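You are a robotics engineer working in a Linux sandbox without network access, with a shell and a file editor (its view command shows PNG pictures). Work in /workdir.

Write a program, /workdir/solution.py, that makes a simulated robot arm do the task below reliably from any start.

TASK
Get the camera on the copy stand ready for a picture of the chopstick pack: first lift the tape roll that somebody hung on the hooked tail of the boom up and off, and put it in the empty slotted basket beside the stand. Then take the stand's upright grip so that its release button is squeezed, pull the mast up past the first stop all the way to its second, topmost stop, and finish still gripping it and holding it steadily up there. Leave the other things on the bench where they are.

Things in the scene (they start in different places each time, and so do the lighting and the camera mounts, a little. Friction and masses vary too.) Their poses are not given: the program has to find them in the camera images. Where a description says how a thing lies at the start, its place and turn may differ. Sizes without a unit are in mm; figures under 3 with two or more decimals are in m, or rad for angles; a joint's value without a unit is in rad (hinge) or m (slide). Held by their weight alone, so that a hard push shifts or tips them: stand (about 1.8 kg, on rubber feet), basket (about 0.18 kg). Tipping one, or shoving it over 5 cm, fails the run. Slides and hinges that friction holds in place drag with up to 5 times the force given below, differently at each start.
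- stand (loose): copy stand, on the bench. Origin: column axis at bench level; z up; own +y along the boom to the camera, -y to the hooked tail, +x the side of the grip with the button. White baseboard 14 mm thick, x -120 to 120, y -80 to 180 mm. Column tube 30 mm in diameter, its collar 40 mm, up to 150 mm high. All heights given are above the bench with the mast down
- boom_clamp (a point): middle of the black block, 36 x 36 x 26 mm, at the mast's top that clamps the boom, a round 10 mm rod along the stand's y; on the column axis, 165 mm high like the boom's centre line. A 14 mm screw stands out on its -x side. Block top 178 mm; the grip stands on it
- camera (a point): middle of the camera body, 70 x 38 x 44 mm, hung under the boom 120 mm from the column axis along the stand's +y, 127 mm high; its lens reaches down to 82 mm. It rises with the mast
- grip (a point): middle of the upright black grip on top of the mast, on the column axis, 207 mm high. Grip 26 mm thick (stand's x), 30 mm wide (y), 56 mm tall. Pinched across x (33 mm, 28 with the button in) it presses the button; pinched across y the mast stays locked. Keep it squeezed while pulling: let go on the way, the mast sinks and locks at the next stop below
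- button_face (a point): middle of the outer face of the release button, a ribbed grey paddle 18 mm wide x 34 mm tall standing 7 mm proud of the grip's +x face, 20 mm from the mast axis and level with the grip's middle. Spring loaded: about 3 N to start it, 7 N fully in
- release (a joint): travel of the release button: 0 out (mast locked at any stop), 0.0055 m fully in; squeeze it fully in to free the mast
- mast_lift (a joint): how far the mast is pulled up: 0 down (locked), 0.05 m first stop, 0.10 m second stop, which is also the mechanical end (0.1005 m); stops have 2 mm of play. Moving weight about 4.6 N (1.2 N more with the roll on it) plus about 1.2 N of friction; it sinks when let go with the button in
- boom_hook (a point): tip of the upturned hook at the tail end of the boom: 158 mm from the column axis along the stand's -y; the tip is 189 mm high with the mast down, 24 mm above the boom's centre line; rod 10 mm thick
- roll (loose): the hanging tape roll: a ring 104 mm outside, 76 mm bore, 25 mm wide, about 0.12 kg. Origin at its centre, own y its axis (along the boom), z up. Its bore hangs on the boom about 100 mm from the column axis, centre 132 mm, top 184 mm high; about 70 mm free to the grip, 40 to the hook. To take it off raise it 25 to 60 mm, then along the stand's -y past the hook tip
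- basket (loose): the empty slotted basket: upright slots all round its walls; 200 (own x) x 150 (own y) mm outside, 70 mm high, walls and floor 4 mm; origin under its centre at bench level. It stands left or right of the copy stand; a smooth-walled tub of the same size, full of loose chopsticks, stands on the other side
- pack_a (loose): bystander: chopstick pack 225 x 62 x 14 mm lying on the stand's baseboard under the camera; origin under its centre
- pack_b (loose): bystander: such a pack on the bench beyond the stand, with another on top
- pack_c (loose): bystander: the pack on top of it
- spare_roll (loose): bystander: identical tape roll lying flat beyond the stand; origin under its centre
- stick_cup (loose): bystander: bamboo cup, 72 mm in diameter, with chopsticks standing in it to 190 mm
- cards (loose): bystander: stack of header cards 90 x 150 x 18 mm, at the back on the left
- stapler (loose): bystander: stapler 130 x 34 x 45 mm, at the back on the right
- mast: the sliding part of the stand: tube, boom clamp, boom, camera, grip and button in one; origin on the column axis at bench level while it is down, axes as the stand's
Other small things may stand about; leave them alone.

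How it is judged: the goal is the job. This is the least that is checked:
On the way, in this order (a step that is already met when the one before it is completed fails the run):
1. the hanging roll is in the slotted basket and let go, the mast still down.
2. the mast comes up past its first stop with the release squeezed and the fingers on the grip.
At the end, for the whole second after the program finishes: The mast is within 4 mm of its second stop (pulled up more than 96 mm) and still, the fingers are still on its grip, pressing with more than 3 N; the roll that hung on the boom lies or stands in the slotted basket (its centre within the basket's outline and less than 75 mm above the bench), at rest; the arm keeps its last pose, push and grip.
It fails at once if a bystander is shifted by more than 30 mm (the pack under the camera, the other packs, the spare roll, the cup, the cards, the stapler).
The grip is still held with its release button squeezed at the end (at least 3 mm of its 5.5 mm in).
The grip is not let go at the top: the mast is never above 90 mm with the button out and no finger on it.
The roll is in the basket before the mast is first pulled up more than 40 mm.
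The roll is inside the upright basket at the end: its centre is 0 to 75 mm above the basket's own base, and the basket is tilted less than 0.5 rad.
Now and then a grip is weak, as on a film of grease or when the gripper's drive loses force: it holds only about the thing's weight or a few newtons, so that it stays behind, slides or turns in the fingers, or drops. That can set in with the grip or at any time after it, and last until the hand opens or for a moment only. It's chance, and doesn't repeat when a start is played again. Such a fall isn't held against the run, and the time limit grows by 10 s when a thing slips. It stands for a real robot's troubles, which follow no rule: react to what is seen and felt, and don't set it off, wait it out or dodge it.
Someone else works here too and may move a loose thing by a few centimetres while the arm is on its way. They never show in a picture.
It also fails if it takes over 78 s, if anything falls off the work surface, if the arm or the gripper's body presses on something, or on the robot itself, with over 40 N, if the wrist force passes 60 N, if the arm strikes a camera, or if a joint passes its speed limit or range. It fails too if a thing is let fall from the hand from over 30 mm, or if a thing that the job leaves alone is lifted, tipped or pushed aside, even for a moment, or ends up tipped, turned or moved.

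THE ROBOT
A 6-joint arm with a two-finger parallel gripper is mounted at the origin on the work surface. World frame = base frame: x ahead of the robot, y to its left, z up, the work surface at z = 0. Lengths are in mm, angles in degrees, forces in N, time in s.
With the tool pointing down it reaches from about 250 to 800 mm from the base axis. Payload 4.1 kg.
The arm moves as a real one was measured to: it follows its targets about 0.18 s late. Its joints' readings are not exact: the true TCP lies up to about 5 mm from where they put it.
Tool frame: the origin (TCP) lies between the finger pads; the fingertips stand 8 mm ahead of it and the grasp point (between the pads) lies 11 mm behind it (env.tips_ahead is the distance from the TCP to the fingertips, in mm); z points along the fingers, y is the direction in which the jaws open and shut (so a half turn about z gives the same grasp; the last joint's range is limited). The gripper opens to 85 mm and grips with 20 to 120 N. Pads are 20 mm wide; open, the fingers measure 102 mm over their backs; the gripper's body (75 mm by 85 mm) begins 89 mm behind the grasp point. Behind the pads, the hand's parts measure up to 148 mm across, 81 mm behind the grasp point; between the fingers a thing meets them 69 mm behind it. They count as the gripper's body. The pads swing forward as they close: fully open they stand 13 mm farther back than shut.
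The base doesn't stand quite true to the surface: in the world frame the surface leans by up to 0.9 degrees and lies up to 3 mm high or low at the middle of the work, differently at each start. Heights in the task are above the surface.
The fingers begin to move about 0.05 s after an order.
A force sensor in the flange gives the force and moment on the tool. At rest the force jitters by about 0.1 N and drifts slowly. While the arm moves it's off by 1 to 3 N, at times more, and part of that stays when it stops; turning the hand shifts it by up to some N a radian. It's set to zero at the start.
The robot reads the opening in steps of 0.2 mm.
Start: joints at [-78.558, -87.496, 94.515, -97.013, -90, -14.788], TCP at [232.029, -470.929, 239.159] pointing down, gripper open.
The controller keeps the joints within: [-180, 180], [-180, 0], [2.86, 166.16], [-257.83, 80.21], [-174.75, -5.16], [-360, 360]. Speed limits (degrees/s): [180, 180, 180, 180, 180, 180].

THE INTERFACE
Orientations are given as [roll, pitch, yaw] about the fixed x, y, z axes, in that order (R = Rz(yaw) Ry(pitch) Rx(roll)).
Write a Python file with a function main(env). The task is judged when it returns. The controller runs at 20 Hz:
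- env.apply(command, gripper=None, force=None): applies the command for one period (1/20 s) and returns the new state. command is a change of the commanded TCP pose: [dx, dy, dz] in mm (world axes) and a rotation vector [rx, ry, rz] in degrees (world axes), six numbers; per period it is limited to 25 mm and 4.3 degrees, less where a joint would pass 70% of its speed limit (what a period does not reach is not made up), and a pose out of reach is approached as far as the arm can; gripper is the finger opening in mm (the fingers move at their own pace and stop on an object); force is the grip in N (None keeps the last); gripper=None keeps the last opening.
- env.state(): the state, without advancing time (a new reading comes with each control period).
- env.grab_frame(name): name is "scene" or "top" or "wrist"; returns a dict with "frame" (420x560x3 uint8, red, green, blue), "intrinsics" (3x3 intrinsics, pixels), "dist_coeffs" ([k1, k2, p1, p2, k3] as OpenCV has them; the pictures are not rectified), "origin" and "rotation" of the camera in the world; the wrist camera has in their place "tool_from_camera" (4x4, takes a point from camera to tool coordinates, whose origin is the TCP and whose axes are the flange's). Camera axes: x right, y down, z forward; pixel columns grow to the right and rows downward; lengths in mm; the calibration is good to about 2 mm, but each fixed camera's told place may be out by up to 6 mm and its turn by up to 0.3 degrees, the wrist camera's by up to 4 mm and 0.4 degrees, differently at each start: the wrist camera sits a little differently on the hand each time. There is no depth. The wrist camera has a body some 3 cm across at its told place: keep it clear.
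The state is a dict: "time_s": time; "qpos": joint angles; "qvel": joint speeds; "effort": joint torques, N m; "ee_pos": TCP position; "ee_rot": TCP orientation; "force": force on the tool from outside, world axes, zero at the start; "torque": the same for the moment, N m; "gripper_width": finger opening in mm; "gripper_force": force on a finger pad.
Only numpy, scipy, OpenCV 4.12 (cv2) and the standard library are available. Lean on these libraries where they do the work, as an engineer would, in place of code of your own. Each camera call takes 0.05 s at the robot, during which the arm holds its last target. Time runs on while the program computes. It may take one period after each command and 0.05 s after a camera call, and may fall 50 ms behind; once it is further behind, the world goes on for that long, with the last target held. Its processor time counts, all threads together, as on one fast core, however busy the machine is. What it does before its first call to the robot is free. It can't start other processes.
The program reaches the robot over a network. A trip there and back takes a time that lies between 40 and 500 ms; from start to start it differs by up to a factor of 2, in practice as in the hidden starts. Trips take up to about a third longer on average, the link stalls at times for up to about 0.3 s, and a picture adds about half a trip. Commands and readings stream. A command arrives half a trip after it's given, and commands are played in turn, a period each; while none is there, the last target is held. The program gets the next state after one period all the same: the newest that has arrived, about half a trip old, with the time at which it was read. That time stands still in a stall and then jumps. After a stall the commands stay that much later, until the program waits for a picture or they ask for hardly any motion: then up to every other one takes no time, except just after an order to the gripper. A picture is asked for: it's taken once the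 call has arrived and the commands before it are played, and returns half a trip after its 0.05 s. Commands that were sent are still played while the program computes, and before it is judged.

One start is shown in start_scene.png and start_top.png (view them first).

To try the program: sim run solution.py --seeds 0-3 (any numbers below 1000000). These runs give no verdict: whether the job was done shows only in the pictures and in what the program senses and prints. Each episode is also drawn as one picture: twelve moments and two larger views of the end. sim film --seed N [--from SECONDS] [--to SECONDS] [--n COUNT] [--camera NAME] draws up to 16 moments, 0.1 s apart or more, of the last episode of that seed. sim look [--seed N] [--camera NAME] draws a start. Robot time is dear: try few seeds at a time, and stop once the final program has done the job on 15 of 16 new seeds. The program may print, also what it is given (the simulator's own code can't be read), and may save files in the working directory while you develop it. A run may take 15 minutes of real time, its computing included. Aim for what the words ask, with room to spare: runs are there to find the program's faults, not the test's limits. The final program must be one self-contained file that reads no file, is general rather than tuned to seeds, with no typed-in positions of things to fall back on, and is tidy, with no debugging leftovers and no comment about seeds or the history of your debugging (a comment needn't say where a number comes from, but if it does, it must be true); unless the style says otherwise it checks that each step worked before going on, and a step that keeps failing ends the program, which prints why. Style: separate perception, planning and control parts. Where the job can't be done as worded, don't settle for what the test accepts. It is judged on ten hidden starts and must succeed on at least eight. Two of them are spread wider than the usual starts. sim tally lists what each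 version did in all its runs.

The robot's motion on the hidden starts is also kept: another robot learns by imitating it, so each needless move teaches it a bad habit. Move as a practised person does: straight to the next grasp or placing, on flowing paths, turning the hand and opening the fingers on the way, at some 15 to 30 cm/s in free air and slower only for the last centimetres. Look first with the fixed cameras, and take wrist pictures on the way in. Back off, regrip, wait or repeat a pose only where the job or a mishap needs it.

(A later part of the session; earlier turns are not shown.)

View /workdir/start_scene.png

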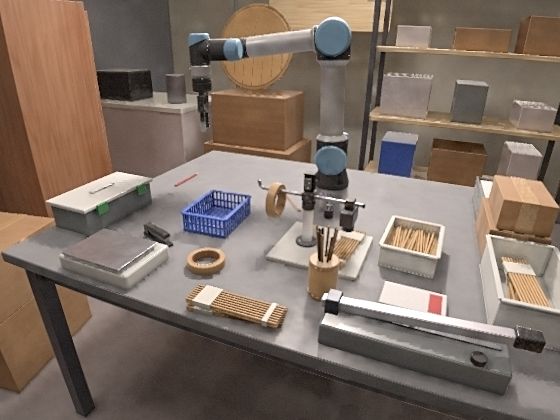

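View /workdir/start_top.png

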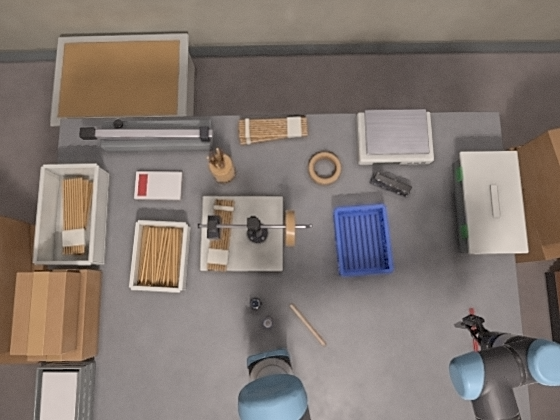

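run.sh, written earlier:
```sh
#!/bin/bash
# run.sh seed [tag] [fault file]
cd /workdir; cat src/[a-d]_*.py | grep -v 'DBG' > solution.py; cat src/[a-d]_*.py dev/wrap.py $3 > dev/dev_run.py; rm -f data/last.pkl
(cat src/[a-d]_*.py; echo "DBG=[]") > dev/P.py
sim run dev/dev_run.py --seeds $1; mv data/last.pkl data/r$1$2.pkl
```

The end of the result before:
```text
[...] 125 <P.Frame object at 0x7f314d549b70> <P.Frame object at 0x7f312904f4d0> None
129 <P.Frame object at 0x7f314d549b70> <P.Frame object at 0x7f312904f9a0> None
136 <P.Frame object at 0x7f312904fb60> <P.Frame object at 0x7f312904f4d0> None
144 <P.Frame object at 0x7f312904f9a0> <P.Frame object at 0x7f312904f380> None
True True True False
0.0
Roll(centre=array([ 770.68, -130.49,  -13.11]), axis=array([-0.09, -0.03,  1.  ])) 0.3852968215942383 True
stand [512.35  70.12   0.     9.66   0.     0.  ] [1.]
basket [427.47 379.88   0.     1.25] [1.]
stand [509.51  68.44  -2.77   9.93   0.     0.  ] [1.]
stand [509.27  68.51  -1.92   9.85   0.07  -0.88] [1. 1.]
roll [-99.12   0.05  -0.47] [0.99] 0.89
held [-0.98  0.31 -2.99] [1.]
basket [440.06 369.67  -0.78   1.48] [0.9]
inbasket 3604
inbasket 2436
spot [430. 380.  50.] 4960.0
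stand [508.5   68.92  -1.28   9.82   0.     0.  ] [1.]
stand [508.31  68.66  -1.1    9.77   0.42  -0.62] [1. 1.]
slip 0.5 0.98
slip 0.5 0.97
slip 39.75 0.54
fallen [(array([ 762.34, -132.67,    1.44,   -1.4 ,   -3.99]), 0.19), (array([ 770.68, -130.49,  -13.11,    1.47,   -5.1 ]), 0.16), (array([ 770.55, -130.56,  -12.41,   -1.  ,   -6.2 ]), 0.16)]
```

```bash
cd /workdir; dev/run.sh 5;  python3 dev/log.py 5 -3.2 99; dev/run.sh 0; python3 dev/log.py 0 -3.2 99 2
```

```text
seed 5: ran (15.87 s, 0.42 s of it while the program computed)
  peaks (forces smoothed over 0.04 s; joint_speed as a share of its limit): {'wrist_N': 16.61, 'joint_speed': 0.53}
  printed:
    The roll is in the basket and the mast is held at its top stop.
    stand [ 478.4  -150.58    0.    -12.16    0.      0.  ] [1.]
    basket [ 433.86 -375.57    0.     -3.2 ] [1.]
    stand [ 483.76 -152.99   -5.09  -11.67    0.      0.  ] [1.]
    stand [ 483.65 -152.95   -4.71  -11.73    0.03   -0.38] [1.   0.98]
    roll [-103.18    0.19   -0.22] [1.] 0.87
    held [-0.95 -0.04 -2.32] [1.]
    basket [ 438.25 -381.2    -9.48   -2.91] [0.89]
    inbasket 4183
    stand [ 484.32 -152.57   -4.34  -12.02    0.      0.  ] [1.]
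    stand [ 484.22 -152.46   -4.15  -11.98    0.19   -0.4 ] [1.   0.96]
    slip 0.25 0.99
    pull True 102.2 [  0.28  -0.19 -14.    -0.22  -0.68   0.02] 25.412999999999997
seed 5 drawn, picture: /workdir/pics/film_10_5.png
1 run
[('top', 0.15), ('scene', 0.52), ('wrist', 0.72), ('wrist', 2.75), ('wrist', 6.17), ('top', 10.21), ('wrist', 10.51), ('wrist', 12.14), ('wrist', 14.42)]
11.32 [ 483.6 -153.3  189.8 -102. ] [ 0.1 -0.1 15.7] F [ 3.4 -0.5 -0. ] T [-0.3 -2.1 -0.8] 58.0 57.9 0
11.38 [ 483.6 -153.3  189.8 -102. ] [ 0.1 -0.  10.3] F [ 2.6  0.4 -0.9] T [-0.  -2.  -0.6] 58.0 57.9 0
11.43 [ 483.6 -153.3  189.8 -102. ] [-0.   0.   6.3] F [ 2.4 -0.   0.5] T [ 0.  -2.  -0.5] 58.0 57.9 0
11.47 [ 483.6 -153.3  189.8 -102. ] [-0.1  0.   3.8] F [2.1 0.  0.5] T [ 0.1 -2.  -0.5] 58.0 57.9 0
11.53 [ 483.6 -153.3  189.8 -102. ] [-0.  -0.   2.3] F [ 2.6 -0.2 -0.1] T [-0.1 -1.9 -0.5] 58.0 57.9 0
11.57 [ 483.6 -153.3  189.8 -102. ] [-0.   0.   1.3] F [ 3.3 -0.1  0.3] T [ 0.1 -2.  -0.5] 0 57.9 0
11.62 [ 483.6 -153.3  189.8 -102. ] [-0.   0.   0.8] F [3.4 0.2 0.8] T [ 0.1 -2.2 -0.6] 0 57.9 0
11.68 [ 483.6 -153.3  189.8 -102. ] [-0.   0.   0.4] F [ 3.  -0.3  0.8] T [ 0.  -2.  -0.6] 0 57.9 0
11.72 [ 483.6 -153.3  189.8 -102. ] [-0.  -0.   0.3] F [ 2.9 -0.   0.5] T [ 0.1 -2.1 -0.5] 0 53.2 0
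11.78 [ 483.6 -153.3  189.8 -102. ] [-0.   0.   0.2] F [ 2.8 -0.2  0.4] T [ 0.  -1.9 -0.4] 0 45.9 0
11.82 [ 483.6 -153.3  189.8 -102. ] [ 0.  -0.   0.1] F [ 5.8 -1.1  3. ] T [ -2.9 -11.5  -0.4] 0 38.4 2
11.88 [ 483.6 -153.3  189.8 -102. ] [ 0.6 -0.2  0.5] F [ 9.1 -1.9  6.6] T [ -2.9 -18.7  -0.4] 0 30.9 3
11.93 [ 483.6 -153.3  189.8 -102. ] [ 0.3 -0.2  0.9] F [-4.   3.1 13.9] T [ 7.  11.6  1.3] 0 25.6 49
12.18 [ 483.6 -153.3  189.8 -102. ] [ 0.3 -0.2  1. ] F [-2.5  2.  13.5] T [5.2 8.6 1.4] 0 25.6 49
12.24 [ 483.6 -153.3  191.7 -102. ] [ 0.3 -0.2 -0.9] F [-2.8  2.  13.5] T [5.  8.7 1.3] 0 25.6 49
12.29 [ 483.5 -153.3  194.2 -102. ] [ 0.3 -0.2 -3.3] F [-2.9  2.  13.5] T [5.1 8.8 1.4] 0 25.6 49
12.34 [ 483.5 -153.3  199.3 -102. ] [ 0.3 -0.1 -8.5] F [-2.5  2.  13.3] T [5.1 8.6 1.4] 0 25.6 49
12.39 [ 483.5 -153.3  206.3 -102. ] [  0.3  -0.1 -15.4] F [-0.8  1.1  7.9] T [2.6 3.6 1.3] 0 25.6 49
12.44 [ 483.4 -153.3  213.5 -102. ] [  0.3   0.  -22.3] F [ 3.6 -1.  -6.5] T [ -5.1 -11.1   1.2] 0 25.6 49
12.49 [ 483.4 -153.4  220.7 -102. ] [  0.2   0.1 -28.7] F [ 5.4 -1.9 -8.3] T [ -8.4 -17.4   1.2] 0 25.6 50
12.54 [ 483.3 -153.4  228.  -102. ] [  0.3   0.1 -33.4] F [ 5.5 -2.8 -9.4] T [ -8.8 -17.2   1.1] 0 25.6 50
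12.59 [ 483.3 -153.4  235.2 -102. ] [  0.3   0.1 -36.8] F [ 5.  -2.3 -8.6] T [ -8.4 -16.5   1. ] 0 25.6 50
12.64 [ 483.2 -153.5  242.5 -102. ] [  0.3   0.1 -39.1] F [ 5.1 -3.2 -9.6] T [ -8.5 -15.8   1.1] 0 25.6 50
12.69 [ 483.2 -153.5  249.7 -102. ] [  0.3   0.1 -40.5] F [ 4.1 -2.  -9.3] T [ -8.  -14.3   1.1] 0 25.6 50
12.74 [ 483.2 -153.5  256.9 -102. ] [  0.4   0.1 -41.4] F [ 4.4 -1.2 -9.1] T [ -8.  -13.4   1.5] 0 25.6 50
12.79 [ 483.1 -153.6  264.2 -102. ] [  0.4   0.  -41.9] F [ 4.2 -2.5 -7.8] T [ -8.1 -13.    1.3] 0 25.6 50
12.84 [ 483.1 -153.6  271.4 -102. ] [  0.4   0.  -42.3] F [ 3.7 -1.6 -9. ] T [ -8.5 -12.4   1.3] 0 25.6 50
12.89 [ 483.1 -153.6  278.4 -102. ] [  0.4  -0.  -42.1] F [ 3.7 -2.9 -9.3] T [ -9.  -12.2   1.2] 0 25.6 50
12.94 [ 483.  -153.7  283.5 -102. ] [  0.4  -0.1 -40.2] F [ 3.8 -3.2 -9. ] T [ -9.3 -12.2   1.3] 0 25.6 50
12.99 [ 483.  -153.7  286.  -102. ] [  0.4  -0.1 -35.4] F [ 2.1 -2.6 -9.2] T [ -9.7 -12.    1.3] 0 25.6 50
13.04 [ 483.  -153.7  287.8 -102. ] [  0.4  -0.1 -30.1] F [ 3.  -2.9 -9. ] T [-10.2 -11.8   1.3] 0 25.6 50
13.09 [ 483.  -153.7  288.1 -102. ] [  0.4  -0.2 -23.3] F [ 3.5 -2.1 -8.3] T [-10.3 -11.3   1.5] 0 25.6 50
13.14 [ 483.  -153.8  288.4 -102. ] [  0.3  -0.2 -17.2] F [ 2.9 -2.3 -8.1] T [-10.3 -10.8   1.5] 0 25.6 49
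13.19 [ 483.  -153.8  288.7 -102. ] [  0.3  -0.2 -12.2] F [ 3.3 -2.8 -8.5] T [-10.6 -11.2   1.5] 0 25.6 49
13.24 [ 483.  -153.8  289.  -102. ] [ 0.3 -0.2 -8.4] F [ 3.9 -3.  -7.7] T [-10.4 -11.1   1.2] 0 25.6 49
13.29 [ 483.  -153.8  289.3 -102. ] [ 0.2 -0.2 -5.9] F [ 3.7 -2.9 -7.6] T [-10.5 -11.7   1.3] 0 25.6 49
13.34 [ 483.  -153.8  289.6 -102. ] [ 0.2 -0.2 -4.4] F [ 4.6 -3.1 -7.4] T [-10.6 -12.4   1.1] 0 25.6 49
13.39 [ 483.  -153.9  289.9 -102. ] [ 0.1 -0.2 -3.4] F [ 4.2 -3.6 -7.5] T [-10.5 -12.8   1.1] 0 25.6 49
13.43 [ 483.  -153.9  290.2 -102. ] [ 0.1 -0.2 -3. ] F [ 4.6 -3.5 -7.5] T [-10.6 -13.    1.2] 0 25.6 49
13.49 [ 483.1 -153.9  290.5 -102. ] [ 0.1 -0.1 -2.6] F [ 4.8 -3.6 -7.7] T [-10.3 -13.2   1.3] 0 25.6 49
13.53 [ 483.1 -153.9  290.8 -102. ] [ 0.1 -0.1 -2.4] F [ 4.8 -3.4 -8. ] T [-10.  -13.2   1.2] 0 25.6 49
13.59 [ 483.1 -153.9  291.1 -102. ] [ 0.1 -0.1 -2.3] F [ 4.7 -2.9 -7.5] T [ -9.9 -13.4   1.2] 0 25.6 49
13.63 [ 483.1 -154.   291.4 -102. ] [ 0.  -0.1 -2.3] F [ 4.7 -3.3 -8.1] T [ -9.9 -13.3   1.3] 0 25.6 49
13.69 [ 483.1 -154.   291.7 -102. ] [ 0.  -0.1 -2.2] F [ 4.7 -3.4 -8. ] T [ -9.7 -13.2   1.3] 0 25.6 49
13.74 [ 483.1 -154.   292.  -102. ] [ 0.  -0.1 -2.2] F [ 5.1 -3.5 -7.8] T [ -9.3 -13.    1.3] 0 25.6 49
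13.79 [ 483.1 -154.   292.3 -102. ] [ 0.  -0.  -2.1] F [ 4.9 -3.2 -8.1] T [ -8.8 -13.    1.2] 0 25.6 49
13.84 [ 483.1 -154.   292.6 -102. ] [ 0.  -0.  -2.1] F [ 5.3 -3.  -7.7] T [ -8.5 -12.8   1.2] 0 25.6 49
13.89 [ 483.2 -154.1  292.9 -102. ] [ 0.  -0.  -2.1] F [ 4.8 -2.8 -7.8] T [ -8.2 -12.7   1.2] 0 25.6 49
13.94 [ 483.2 -154.1  293.2 -102. ] [-0.  -0.  -2.1] F [ 4.9 -2.7 -7.7] T [ -7.9 -12.3   1.2] 0 25.4 49
13.99 [ 483.2 -154.1  293.5 -102. ] [-0.  -0.  -2.2] F [ 4.9 -2.5 -7.3] T [ -7.5 -12.3   1.2] 0 25.4 49
14.03 [ 483.2 -154.1  293.8 -102. ] [-0.   0.  -2.2] F [ 4.7 -2.5 -7.5] T [ -7.3 -11.7   1. ] 0 25.4 49
14.09 [ 483.2 -154.1  294.1 -102. ] [-0.1  0.1 -2.3] F [  3.9  -2.  -11.5] T [ -5.4 -11.1   0.8] 0 25.4 50
14.14 [ 483.2 -154.1  294.4 -102. ] [-0.2  0.2 -2.5] F [  2.7  -0.2 -13.5] T [-2.1 -8.8 -0. ] 0 25.4 50
14.18 [ 483.2 -154.1  292.1 -102. ] [-0.3  0.3 -0.1] F [  3.4   0.2 -14.7] T [ -1.4 -10.1  -0.6] 0 25.4 50
14.47 [ 483.2 -154.1  292.1 -102. ] [-0.4 -0.  -0.1] F [-0.8 -1.4 -5.9] T [-3.5  4.  -0.3] 0 25.4 51
seed 0: ran (19.51 s, 0.41 s of it while the program computed)
  peaks (forces smoothed over 0.04 s; joint_speed as a share of its limit): {'wrist_N': 15.93, 'joint_speed': 0.18}
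  printed:
    The roll is in the basket and the mast is held at its top stop.
    stand [ 624.74 -124.05    0.    -36.61    0.      0.  ] [1.]
    basket [431.76 376.58   0.    -3.82] [1.]
    stand [ 625.02 -124.44    1.66  -35.76    0.      0.  ] [1.]
    stand [ 625.03 -124.36    2.08  -35.83    0.08   -0.35] [1. 1.]
    roll [-96.9   -0.07  -0.21] [1.] 0.86
    held [-1.19 -0.31 -3.61] [1.]
    basket [427.67 375.4    3.05  -3.37] [0.96]
    inbasket 3455
    stand [ 626.26 -126.76    1.55  -35.87    0.      0.  ] [1.]
    stand [ 626.03 -126.71    1.81  -35.86   -0.12   -0.7 ] [1. 1.]
    slip 0.0 0.98
    pull True 102.3 [  1.13  -0.12 -14.46  -0.3   -0.76  -0.06] 25.412999999999997
seed 0 drawn, picture: /workdir/pics/film_11_0.png
1 run
[('top', 0.16), ('scene', 0.53), ('wrist', 0.76), ('wrist', 3.12), ('wrist', 9.18), ('top', 13.64), ('wrist', 14.02), ('wrist', 15.65), ('wrist', 18.04)]
14.96 [ 624.3 -126.7  195.8 -125.9] [-0.   0.   4.5] F [ 7.7 -7.1  0.1] T [-2.3 -2.7  0.1] 58.0 57.9 0
15.06 [ 624.3 -126.7  195.8 -125.9] [-0.   0.   1.6] F [ 7.8 -6.9  0.4] T [-2.4 -2.6  0.1] 0 57.9 0
15.17 [ 624.3 -126.7  195.8 -125.9] [-0.   0.   0.5] F [ 7.4 -7.1  0.5] T [-2.5 -2.5  0.1] 0 57.9 0
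15.27 [ 624.3 -126.7  195.8 -125.9] [-0.  -0.   0.2] F [ 7.9 -7.5  0.5] T [-2.5 -2.6  0.2] 0 47.1 0
15.37 [ 624.3 -126.7  195.8 -125.9] [ 0.4 -0.3  0.4] F [ 12.4 -10.7   5. ] T [-11.2 -15.    0.2] 0 32.1 3
15.69 [ 624.3 -126.7  195.8 -125.9] [ 0.  -0.   1.1] F [ 1.1 -5.1 11.2] T [ 2.3 12.9  0.3] 0 25.6 50
15.80 [ 624.2 -126.7  200.1 -125.9] [ 0.1 -0.  -3.3] F [ 1.2 -5.  11.2] T [ 2.2 12.9  0.4] 0 25.6 50
15.88 [ 624.1 -126.7  212.2 -125.9] [  0.2  -0.  -15.3] F [ 2.6 -5.4  7.8] T [1.  9.1 0.3] 0 25.6 50
15.99 [ 623.9 -126.7  226.7 -125.9] [  0.2   0.1 -29.2] F [ 9.1 -7.1 -9.4] T [ -6.7 -13.3   0.2] 0 25.4 50
16.10 [ 623.7 -126.6  241.2 -125.9] [  0.3  -0.  -37.7] F [ 10.4  -7.2 -10.1] T [ -7.5 -14.5   0.3] 0 25.4 50
16.20 [ 623.6 -126.6  255.7 -125.9] [  0.4  -0.1 -41.2] F [  9.   -8.2 -10.8] T [ -8.  -12.7   0.3] 0 25.4 50
16.30 [ 623.4 -126.6  270.1 -125.9] [  0.5  -0.2 -42.4] F [  9.3  -8.9 -10.3] T [ -9.1 -11.9   0.4] 0 25.4 50
16.39 [ 623.3 -126.5  284.3 -125.9] [  0.6  -0.3 -43.7] F [ 8.2 -9.7 -9.6] T [-10.1 -12.4   0.3] 0 25.4 50
16.50 [ 623.2 -126.5  291.9 -125.9] [  0.6  -0.3 -35.8] F [10.  -8.8 -9.6] T [-11.7 -13.4   0.4] 0 25.4 50
16.60 [ 623.2 -126.6  294.1 -125.9] [  0.5  -0.4 -23.8] F [ 9.2 -9.8 -8.7] T [-12.4 -12.9   0.5] 0 25.4 50
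16.70 [ 623.2 -126.6  294.7 -125.9] [  0.4  -0.3 -13.5] F [ 9.2 -8.7 -8.8] T [-11.9 -13.1   0.3] 0 25.4 50
16.80 [ 623.2 -126.6  295.3 -125.9] [ 0.2 -0.3 -6.9] F [10.9 -9.2 -8.4] T [-11.6 -13.9   0.2] 0 25.4 50
16.89 [ 623.2 -126.6  295.9 -125.9] [ 0.1 -0.2 -4.3] F [11.6 -9.8 -8.2] T [-11.2 -14.5   0.2] 0 25.4 49
17.00 [ 623.3 -126.6  296.5 -125.9] [ 0.1 -0.2 -3.1] F [11.  -9.7 -8.5] T [-10.6 -14.8  -0. ] 0 25.4 49
17.09 [ 623.3 -126.7  297.1 -125.9] [ 0.  -0.1 -2.8] F [11.2 -9.2 -7.9] T [ -9.9 -15.   -0.1] 0 25.4 49
17.20 [ 623.3 -126.7  297.7 -125.9] [-0.  -0.1 -2.6] F [11.2 -9.3 -8.5] T [ -9.2 -14.5   0.1] 0 25.4 49
17.30 [ 623.4 -126.7  298.3 -125.9] [-0.  -0.1 -2.6] F [10.5 -9.1 -8.6] T [ -8.9 -13.9  -0.2] 0 25.4 50
17.40 [ 623.4 -126.7  298.9 -125.9] [-0.  -0.1 -2.6] F [10.3 -9.2 -8.6] T [ -8.6 -13.1  -0.1] 0 25.4 50
17.50 [ 623.4 -126.7  299.5 -125.9] [-0.1 -0.1 -2.6] F [10.2 -9.5 -8.8] T [ -8.2 -12.4  -0.1] 0 25.4 50
17.60 [ 623.5 -126.8  300.1 -125.9] [-0.1 -0.1 -2.6] F [10.  -9.3 -9.5] T [ -7.9 -11.5  -0.3] 0 25.4 50
17.69 [ 623.5 -126.8  300.7 -125.9] [-0.2 -0.  -2.8] F [  9.3  -8.6 -12.9] T [ -7.  -10.8  -0.4] 0 25.4 50
17.80 [ 623.5 -126.8  298.1 -125.9] [-0.3  0.2 -0.1] F [  9.2  -6.5 -16.2] T [ -3.8 -11.2  -0.7] 0 25.4 50
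```

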